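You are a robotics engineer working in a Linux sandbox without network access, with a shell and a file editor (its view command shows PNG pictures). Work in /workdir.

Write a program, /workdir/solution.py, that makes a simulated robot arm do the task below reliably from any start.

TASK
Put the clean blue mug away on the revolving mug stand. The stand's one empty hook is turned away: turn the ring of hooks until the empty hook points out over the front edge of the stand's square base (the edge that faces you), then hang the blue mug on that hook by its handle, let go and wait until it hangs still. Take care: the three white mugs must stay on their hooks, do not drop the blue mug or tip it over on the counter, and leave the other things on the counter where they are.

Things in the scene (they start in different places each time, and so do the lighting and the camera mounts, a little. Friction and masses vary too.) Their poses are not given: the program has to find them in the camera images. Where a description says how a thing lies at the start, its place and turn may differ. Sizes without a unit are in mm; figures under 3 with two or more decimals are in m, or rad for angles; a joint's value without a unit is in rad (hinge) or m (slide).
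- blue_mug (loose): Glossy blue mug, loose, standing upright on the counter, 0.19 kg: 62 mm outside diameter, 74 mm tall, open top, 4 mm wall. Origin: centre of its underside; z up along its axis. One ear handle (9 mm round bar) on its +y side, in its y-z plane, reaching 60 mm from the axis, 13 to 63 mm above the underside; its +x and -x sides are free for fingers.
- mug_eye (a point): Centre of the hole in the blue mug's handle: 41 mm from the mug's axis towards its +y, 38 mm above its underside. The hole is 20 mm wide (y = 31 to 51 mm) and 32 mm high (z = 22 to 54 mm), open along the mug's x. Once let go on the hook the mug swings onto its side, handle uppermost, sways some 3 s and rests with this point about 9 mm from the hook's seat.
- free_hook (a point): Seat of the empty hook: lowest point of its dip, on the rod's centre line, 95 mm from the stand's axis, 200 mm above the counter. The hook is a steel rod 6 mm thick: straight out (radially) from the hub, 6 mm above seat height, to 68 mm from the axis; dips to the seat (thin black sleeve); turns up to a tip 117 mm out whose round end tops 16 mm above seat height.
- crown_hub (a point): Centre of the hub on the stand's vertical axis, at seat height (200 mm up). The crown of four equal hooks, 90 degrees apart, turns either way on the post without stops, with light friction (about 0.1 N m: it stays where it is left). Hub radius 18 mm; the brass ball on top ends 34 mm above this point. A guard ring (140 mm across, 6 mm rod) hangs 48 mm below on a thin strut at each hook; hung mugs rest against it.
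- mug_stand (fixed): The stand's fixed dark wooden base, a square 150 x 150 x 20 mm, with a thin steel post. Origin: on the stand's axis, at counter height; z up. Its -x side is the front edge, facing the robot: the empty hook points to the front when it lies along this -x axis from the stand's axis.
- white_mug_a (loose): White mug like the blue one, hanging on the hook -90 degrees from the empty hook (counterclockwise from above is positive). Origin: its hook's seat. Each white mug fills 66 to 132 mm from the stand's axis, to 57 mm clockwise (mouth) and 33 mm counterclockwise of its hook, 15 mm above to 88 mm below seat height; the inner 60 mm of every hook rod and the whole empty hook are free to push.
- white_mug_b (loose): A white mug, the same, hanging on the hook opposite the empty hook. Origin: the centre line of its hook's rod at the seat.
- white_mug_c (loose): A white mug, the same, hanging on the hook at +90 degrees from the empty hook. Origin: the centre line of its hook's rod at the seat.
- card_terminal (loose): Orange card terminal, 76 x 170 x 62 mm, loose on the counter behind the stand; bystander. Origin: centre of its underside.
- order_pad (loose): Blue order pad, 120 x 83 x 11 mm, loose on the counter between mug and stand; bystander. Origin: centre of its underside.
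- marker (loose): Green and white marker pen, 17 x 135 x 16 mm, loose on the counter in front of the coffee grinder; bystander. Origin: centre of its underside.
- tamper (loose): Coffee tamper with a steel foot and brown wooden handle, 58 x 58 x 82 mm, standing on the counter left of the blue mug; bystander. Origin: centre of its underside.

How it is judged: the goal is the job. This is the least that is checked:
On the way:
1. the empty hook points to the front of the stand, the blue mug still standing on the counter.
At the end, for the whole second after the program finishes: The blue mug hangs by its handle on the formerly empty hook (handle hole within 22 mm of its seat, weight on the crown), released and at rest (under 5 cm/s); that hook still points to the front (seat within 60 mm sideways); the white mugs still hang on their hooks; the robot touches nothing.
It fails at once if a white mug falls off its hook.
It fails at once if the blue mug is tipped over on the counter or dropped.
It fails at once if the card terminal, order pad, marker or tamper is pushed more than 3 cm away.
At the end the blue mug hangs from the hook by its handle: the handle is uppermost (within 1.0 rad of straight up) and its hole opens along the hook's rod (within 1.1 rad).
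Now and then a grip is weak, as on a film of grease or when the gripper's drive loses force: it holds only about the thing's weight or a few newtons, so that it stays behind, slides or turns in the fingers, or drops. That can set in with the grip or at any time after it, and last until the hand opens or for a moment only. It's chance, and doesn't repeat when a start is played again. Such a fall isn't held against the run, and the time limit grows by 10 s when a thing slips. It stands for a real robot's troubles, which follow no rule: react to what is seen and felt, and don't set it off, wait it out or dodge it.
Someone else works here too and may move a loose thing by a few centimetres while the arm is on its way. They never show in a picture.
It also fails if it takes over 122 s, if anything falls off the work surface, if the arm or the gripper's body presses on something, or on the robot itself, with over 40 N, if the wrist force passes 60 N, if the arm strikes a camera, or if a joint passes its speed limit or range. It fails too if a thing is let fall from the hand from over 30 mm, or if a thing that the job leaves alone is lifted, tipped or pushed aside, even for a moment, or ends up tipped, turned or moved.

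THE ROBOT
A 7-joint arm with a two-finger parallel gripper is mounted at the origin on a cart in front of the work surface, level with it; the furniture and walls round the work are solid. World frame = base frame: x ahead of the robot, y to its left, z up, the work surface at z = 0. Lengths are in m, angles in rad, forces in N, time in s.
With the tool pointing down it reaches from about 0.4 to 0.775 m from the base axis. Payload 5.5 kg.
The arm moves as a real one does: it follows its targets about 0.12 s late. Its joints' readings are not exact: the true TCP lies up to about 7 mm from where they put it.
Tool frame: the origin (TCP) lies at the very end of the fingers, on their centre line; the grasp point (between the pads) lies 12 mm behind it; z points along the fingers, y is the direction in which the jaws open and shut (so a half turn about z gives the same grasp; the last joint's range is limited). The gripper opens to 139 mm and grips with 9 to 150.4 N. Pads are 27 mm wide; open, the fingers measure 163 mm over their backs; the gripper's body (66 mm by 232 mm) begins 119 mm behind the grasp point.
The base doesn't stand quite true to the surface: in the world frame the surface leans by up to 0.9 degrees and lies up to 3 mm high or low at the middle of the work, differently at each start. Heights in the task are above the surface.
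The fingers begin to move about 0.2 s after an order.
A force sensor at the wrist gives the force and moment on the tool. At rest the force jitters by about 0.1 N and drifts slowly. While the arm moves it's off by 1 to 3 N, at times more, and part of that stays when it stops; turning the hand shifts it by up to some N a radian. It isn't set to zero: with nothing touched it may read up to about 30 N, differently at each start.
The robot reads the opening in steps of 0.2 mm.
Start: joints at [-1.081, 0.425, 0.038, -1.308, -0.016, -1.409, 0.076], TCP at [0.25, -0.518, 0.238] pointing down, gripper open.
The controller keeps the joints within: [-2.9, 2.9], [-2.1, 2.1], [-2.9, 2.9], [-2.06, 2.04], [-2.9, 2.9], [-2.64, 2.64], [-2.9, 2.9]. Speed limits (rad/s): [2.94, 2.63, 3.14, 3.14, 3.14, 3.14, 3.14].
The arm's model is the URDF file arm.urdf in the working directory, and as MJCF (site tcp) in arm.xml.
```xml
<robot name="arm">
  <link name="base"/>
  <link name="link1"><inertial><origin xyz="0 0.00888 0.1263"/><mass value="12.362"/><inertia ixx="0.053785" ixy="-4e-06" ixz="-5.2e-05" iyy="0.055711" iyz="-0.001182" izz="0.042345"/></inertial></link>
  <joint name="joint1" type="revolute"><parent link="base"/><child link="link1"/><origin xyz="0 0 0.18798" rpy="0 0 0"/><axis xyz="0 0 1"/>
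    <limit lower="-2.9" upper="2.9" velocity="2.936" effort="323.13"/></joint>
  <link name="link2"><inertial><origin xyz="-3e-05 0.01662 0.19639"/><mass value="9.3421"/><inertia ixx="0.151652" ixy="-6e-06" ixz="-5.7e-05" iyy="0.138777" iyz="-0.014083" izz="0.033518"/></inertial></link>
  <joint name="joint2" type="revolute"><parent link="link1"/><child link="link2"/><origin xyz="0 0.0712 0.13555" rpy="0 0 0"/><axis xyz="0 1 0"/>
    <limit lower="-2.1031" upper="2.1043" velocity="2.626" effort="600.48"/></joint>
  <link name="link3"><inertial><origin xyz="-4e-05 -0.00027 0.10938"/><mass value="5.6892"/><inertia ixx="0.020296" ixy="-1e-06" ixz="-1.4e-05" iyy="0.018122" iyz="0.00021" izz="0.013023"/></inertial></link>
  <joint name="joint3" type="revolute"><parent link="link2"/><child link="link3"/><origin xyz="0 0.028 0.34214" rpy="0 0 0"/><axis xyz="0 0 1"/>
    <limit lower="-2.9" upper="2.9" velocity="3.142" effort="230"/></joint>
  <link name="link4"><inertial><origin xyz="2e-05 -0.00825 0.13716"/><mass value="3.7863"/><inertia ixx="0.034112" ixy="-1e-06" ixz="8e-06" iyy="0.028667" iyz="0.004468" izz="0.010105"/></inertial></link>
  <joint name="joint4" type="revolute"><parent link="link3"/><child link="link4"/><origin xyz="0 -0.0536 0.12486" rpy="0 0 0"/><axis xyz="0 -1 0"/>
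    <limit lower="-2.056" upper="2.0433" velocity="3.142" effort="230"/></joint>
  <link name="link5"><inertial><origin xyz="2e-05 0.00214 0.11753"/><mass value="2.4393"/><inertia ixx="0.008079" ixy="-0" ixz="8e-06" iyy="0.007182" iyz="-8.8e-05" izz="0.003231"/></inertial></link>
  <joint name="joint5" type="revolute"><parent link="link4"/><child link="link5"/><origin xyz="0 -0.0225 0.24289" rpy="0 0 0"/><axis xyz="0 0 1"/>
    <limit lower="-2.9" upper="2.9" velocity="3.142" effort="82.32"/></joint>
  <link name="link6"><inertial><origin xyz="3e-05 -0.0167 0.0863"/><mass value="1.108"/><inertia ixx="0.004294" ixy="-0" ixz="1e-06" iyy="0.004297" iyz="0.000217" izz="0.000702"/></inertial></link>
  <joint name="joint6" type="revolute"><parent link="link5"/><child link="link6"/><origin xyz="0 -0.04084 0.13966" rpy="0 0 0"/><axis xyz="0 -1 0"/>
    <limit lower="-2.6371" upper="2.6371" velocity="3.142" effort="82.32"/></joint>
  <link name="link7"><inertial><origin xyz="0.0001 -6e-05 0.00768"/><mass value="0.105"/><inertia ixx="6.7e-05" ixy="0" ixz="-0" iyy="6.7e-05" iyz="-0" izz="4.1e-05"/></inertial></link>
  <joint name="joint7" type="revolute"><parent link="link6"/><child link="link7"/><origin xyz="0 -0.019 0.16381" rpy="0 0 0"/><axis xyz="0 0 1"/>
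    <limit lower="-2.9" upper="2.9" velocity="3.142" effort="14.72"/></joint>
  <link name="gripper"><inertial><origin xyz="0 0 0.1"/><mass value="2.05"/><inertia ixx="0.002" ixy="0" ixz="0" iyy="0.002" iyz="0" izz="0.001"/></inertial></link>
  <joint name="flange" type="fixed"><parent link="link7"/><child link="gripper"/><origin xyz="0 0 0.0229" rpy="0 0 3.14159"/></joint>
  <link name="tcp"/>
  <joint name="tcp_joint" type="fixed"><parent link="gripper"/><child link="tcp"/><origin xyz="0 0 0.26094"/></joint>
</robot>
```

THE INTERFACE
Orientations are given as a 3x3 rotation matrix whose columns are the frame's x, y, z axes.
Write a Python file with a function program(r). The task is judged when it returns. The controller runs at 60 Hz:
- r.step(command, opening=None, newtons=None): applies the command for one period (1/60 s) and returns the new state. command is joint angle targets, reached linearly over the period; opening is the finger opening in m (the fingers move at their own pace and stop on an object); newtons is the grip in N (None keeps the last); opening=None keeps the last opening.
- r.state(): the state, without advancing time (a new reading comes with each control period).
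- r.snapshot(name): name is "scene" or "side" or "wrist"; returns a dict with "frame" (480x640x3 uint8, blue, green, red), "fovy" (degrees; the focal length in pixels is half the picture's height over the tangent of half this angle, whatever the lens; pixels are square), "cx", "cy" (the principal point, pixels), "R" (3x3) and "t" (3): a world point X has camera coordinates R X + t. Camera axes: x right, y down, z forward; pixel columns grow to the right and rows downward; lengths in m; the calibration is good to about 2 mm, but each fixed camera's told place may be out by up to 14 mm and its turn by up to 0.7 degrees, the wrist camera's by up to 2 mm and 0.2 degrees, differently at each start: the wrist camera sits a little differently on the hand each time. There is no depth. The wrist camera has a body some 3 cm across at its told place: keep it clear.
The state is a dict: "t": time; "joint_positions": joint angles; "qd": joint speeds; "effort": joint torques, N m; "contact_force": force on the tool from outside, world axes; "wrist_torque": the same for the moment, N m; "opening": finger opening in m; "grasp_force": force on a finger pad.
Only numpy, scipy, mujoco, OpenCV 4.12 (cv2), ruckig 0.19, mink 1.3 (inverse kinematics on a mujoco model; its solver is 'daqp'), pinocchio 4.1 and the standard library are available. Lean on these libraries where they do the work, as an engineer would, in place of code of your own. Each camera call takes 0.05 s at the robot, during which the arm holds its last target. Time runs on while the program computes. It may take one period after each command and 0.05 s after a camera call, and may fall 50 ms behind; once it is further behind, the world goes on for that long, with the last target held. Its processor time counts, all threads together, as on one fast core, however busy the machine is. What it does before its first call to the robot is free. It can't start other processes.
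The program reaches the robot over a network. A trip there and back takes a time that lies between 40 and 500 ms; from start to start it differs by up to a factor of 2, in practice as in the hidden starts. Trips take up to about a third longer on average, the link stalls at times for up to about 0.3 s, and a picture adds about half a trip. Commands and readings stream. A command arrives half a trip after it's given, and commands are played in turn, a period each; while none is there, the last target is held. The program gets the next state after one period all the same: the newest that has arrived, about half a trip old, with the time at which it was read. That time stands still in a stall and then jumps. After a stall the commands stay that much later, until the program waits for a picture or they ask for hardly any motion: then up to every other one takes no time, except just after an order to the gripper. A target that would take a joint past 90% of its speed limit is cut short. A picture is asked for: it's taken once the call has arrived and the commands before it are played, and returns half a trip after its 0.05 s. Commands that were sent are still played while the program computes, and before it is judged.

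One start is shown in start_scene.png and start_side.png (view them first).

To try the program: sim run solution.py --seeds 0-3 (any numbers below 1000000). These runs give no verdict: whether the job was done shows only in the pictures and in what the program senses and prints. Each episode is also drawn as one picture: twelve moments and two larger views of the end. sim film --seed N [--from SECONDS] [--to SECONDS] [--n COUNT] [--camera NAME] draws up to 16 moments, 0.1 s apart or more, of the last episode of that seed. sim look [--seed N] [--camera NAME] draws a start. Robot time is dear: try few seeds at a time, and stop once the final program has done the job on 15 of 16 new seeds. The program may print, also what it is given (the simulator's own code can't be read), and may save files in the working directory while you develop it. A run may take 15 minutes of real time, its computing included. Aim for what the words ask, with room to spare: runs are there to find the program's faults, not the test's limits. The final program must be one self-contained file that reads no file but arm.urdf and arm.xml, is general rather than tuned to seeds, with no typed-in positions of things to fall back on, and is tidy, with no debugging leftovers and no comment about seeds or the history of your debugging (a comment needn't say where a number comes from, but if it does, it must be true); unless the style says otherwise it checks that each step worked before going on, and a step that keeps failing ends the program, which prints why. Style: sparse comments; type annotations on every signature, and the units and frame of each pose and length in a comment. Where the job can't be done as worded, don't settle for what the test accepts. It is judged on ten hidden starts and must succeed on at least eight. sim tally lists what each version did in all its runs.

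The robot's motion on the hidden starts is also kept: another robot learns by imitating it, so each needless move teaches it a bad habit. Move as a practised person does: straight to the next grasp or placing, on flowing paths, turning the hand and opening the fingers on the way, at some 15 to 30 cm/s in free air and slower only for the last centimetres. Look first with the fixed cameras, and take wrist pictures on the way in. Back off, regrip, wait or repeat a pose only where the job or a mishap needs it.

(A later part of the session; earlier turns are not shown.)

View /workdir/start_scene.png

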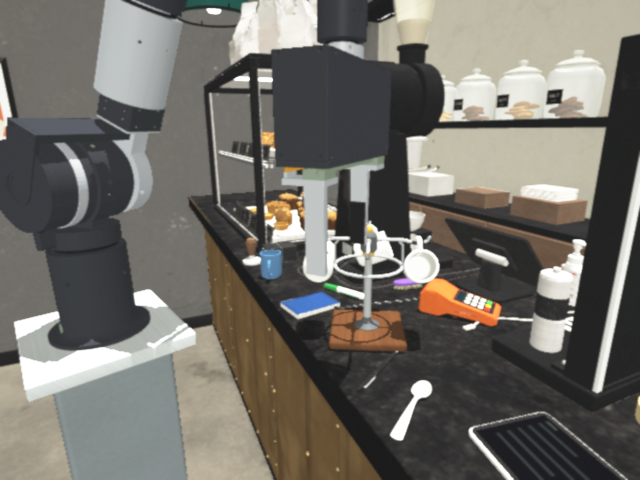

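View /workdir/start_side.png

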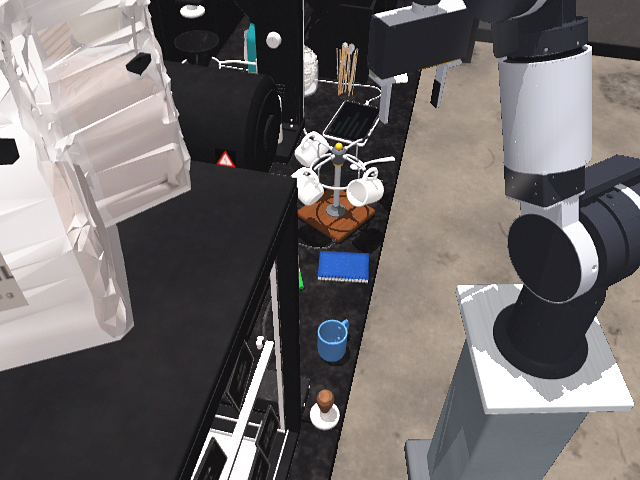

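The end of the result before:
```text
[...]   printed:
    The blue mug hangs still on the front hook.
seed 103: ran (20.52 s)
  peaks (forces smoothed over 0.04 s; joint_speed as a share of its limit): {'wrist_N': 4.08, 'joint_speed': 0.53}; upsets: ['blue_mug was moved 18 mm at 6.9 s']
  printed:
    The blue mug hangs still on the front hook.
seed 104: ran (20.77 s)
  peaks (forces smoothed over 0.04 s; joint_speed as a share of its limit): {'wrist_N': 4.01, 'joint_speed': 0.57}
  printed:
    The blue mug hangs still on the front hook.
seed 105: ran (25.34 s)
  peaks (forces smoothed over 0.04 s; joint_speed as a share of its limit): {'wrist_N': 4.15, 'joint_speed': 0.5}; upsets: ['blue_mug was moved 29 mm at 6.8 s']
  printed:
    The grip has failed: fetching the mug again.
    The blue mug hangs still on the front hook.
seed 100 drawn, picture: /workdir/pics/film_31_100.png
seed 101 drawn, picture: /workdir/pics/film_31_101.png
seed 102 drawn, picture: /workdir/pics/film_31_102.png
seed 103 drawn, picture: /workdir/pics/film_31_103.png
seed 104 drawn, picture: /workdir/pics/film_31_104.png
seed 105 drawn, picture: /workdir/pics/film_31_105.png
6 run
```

```bash
cd /workdir; sim film --seed 105 --from 9 --to 15 --camera wrist; sim film --seed 105 --from 9 --to 13 --camera scene; ls -t pics | head -3
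```

```text
picture: /workdir/pics/part_1_105.png
picture: /workdir/pics/part_2_105.png
part_2_105.png
part_1_105.png
film_31_105.png
```

View /workdir/pics/part_1_105.png

View /workdir/pics/film_31_105.png

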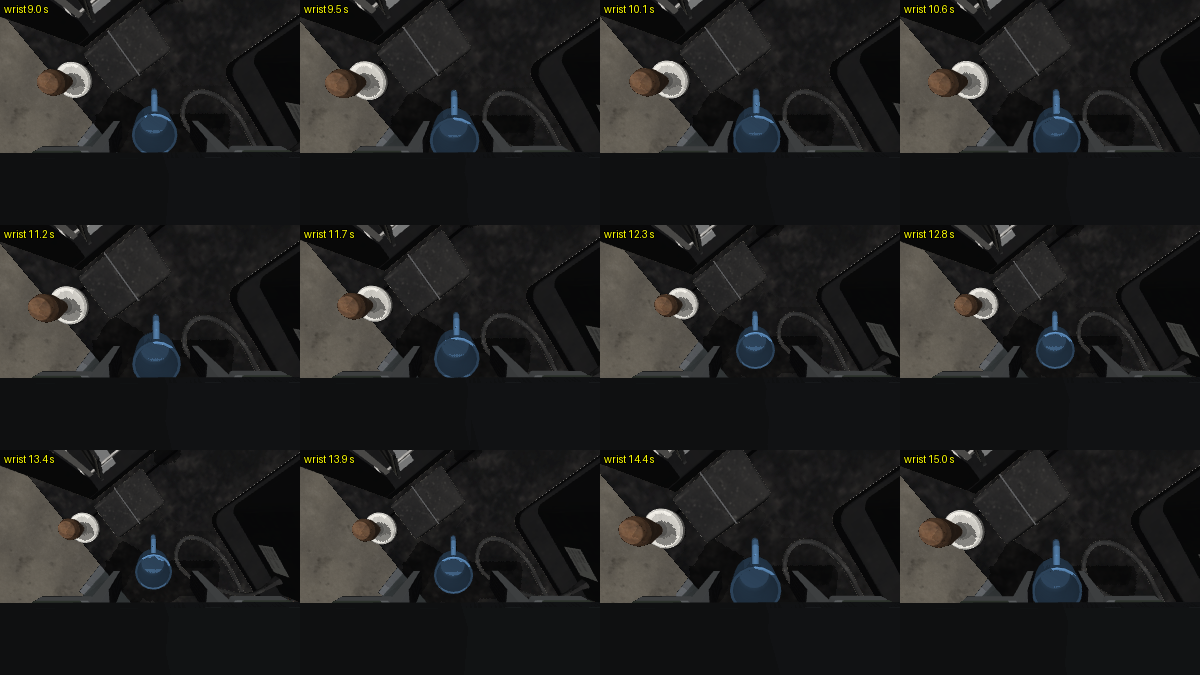

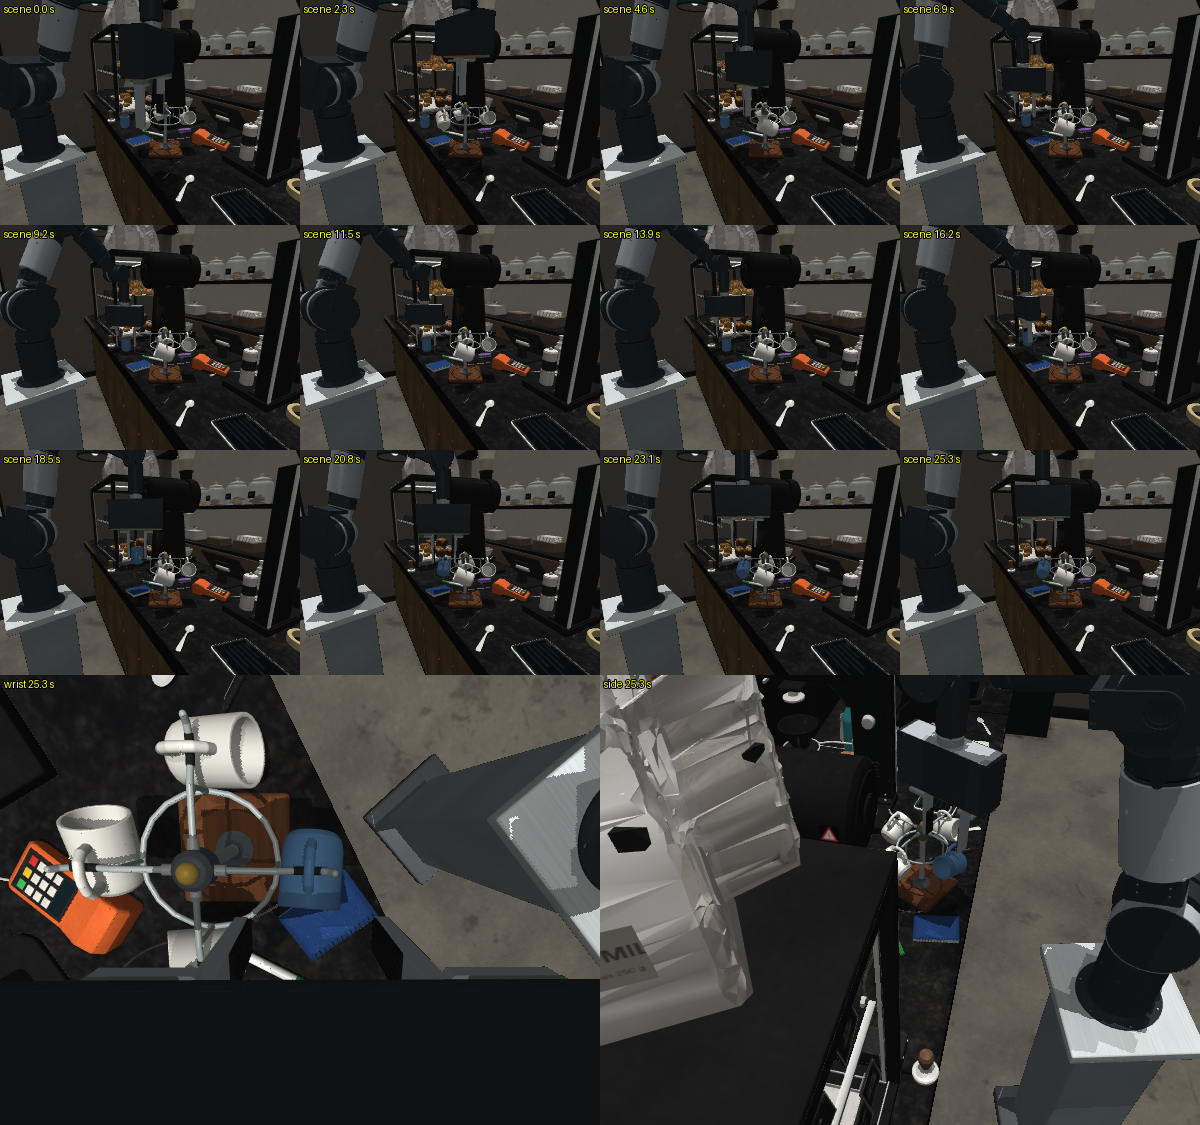

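```bash
cd /workdir; sim run dev.py --seeds 105; python - <<'E'
import pickle,glob,numpy as np,os
for f in sorted(glob.glob('data/r*.pkl'),key=os.path.getmtime)[-12:]:
    L=pickle.load(open(f,'rb'));S=[s for q,o,s in L['steps'][L['views'][3]['n']:]]
    g=np.array([s['grasp_force'] for s in S]);i=np.argmax(g>0)
    print(f,g[i:i+14].round(1))
print([(round(s['t'],3),s['opening'],round(s['grasp_force'],1)) for s in S[i-2:i+25]])
E
```

```text
seed 105: ran (20.5 s, 0.05 s of it while the program computed)
  peaks (forces smoothed over 0.04 s; joint_speed as a share of its limit): {'wrist_N': 4.82, 'joint_speed': 0.5}; upsets: ['blue_mug was moved 29 mm at 6.8 s']
  printed:
     front 2.39872483740054
     t 12.7 hook [ 0.4511 -0.3745  0.2059  2.4215] grasp [-0.0018 -0.0025 -0.0315  0.0236  0.0162] eye [0.1608 0.0021 0.0061]
     t 14.7 hook [ 0.4508 -0.3738  0.2048  2.425 ] grasp [-0.0013 -0.0023 -0.0293  0.0041  0.0206] eye [ 0.097  -0.0004 -0.0097]
    The blue mug hangs still on the front hook.
    data/r15854475266.pkl [0.3, 1.8, 4.9, 7.7, 12.7, 14.7, 18.4, 19.0]
seed 105 drawn, picture: /workdir/pics/film_32_105.png
1 run
data/r15039721353.pkl [31.6 25.  25.  25.  25.  25.  25.  25.  25.  25.  25.  25.  25.  25. ]
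data/r15264509232.pkl [20. 20. 20. 20. 20. 20. 20. 20. 20. 20. 20. 20. 20. 20.]
data/r15264843888.pkl [ 3.8 19.8 20.  20.  20.  20.  20.  20.  20.  20.  20.  20.  20.  20. ]
data/r15268199848.pkl [ 1.2 27.4 19.9 20.  20.  20.  20.  20.  20.  20.  20.  20.  20.  20. ]
data/r15278752856.pkl [ 1.6 26.  20.  20.  20.  20.  20.  20.  20.  20.  20.  20.  20.  20. ]
data/r15298614377.pkl [20. 20. 20. 20. 20. 20. 20. 20. 20. 20. 20. 20. 20. 20.]
data/r15304063553.pkl [19.9 20.  20.  20.  20.  20.  20.  20.  20.  20.  20.  20.  20.  20. ]
data/r15308713520.pkl [ 2.8 20.  20.  20.  20.  20.  20.  20.  20.  20.  20.  20.  20.  20. ]
data/r15317421429.pkl [19.9 20.  20.  20.  20.  20.  20.  20.  20.  20.  20.  20.  20.  20. ]
data/r15591297407.pkl [0.1 0.1 0.  0.  0.  0.  0.  0.  0.  0.  0.  0.  0.  0. ]
data/r15638781665.pkl [26.  20.  20.  20.  20.  20.  20.  20.  20.  20.  20.  20.9 20.9 20. ]
data/r15854475266.pkl [ 0.   0.  19.9 20.  20.  20.  20.  20.  20.  20.  20.  20.  20.  20. ]
[(9.492, 0.07521, 0.0), (9.508, 0.07061, 0.0), (9.525, 0.06578, 0.0), (9.542, 0.061180000000000005, 0.0), (9.558, 0.0598, 19.9), (9.575, 0.0598, 20.0), (9.592, 0.0598, 20.0), (9.608, 0.0598, 20.0), (9.625, 0.0598, 20.0), (9.642, 0.0598, 20.0), (9.658, 0.0598, 20.0), (9.675, 0.0598, 20.0), (9.692, 0.0598, 20.0), (9.708, 0.0598, 20.0), (9.725, 0.0598, 20.0), (9.742, 0.0598, 20.0), (9.758, 0.0598, 20.0), (9.775, 0.0598, 20.0), (9.792, 0.0598, 20.0), (9.792, 0.0598, 20.0), (9.808, 0.0598, 20.0), (9.825, 0.0598, 20.0), (9.842, 0.0598, 20.0), (9.858, 0.0598, 20.0), (9.875, 0.0598, 20.0), (9.892, 0.0598, 20.0), (9.908, 0.0598, 20.0)]
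```

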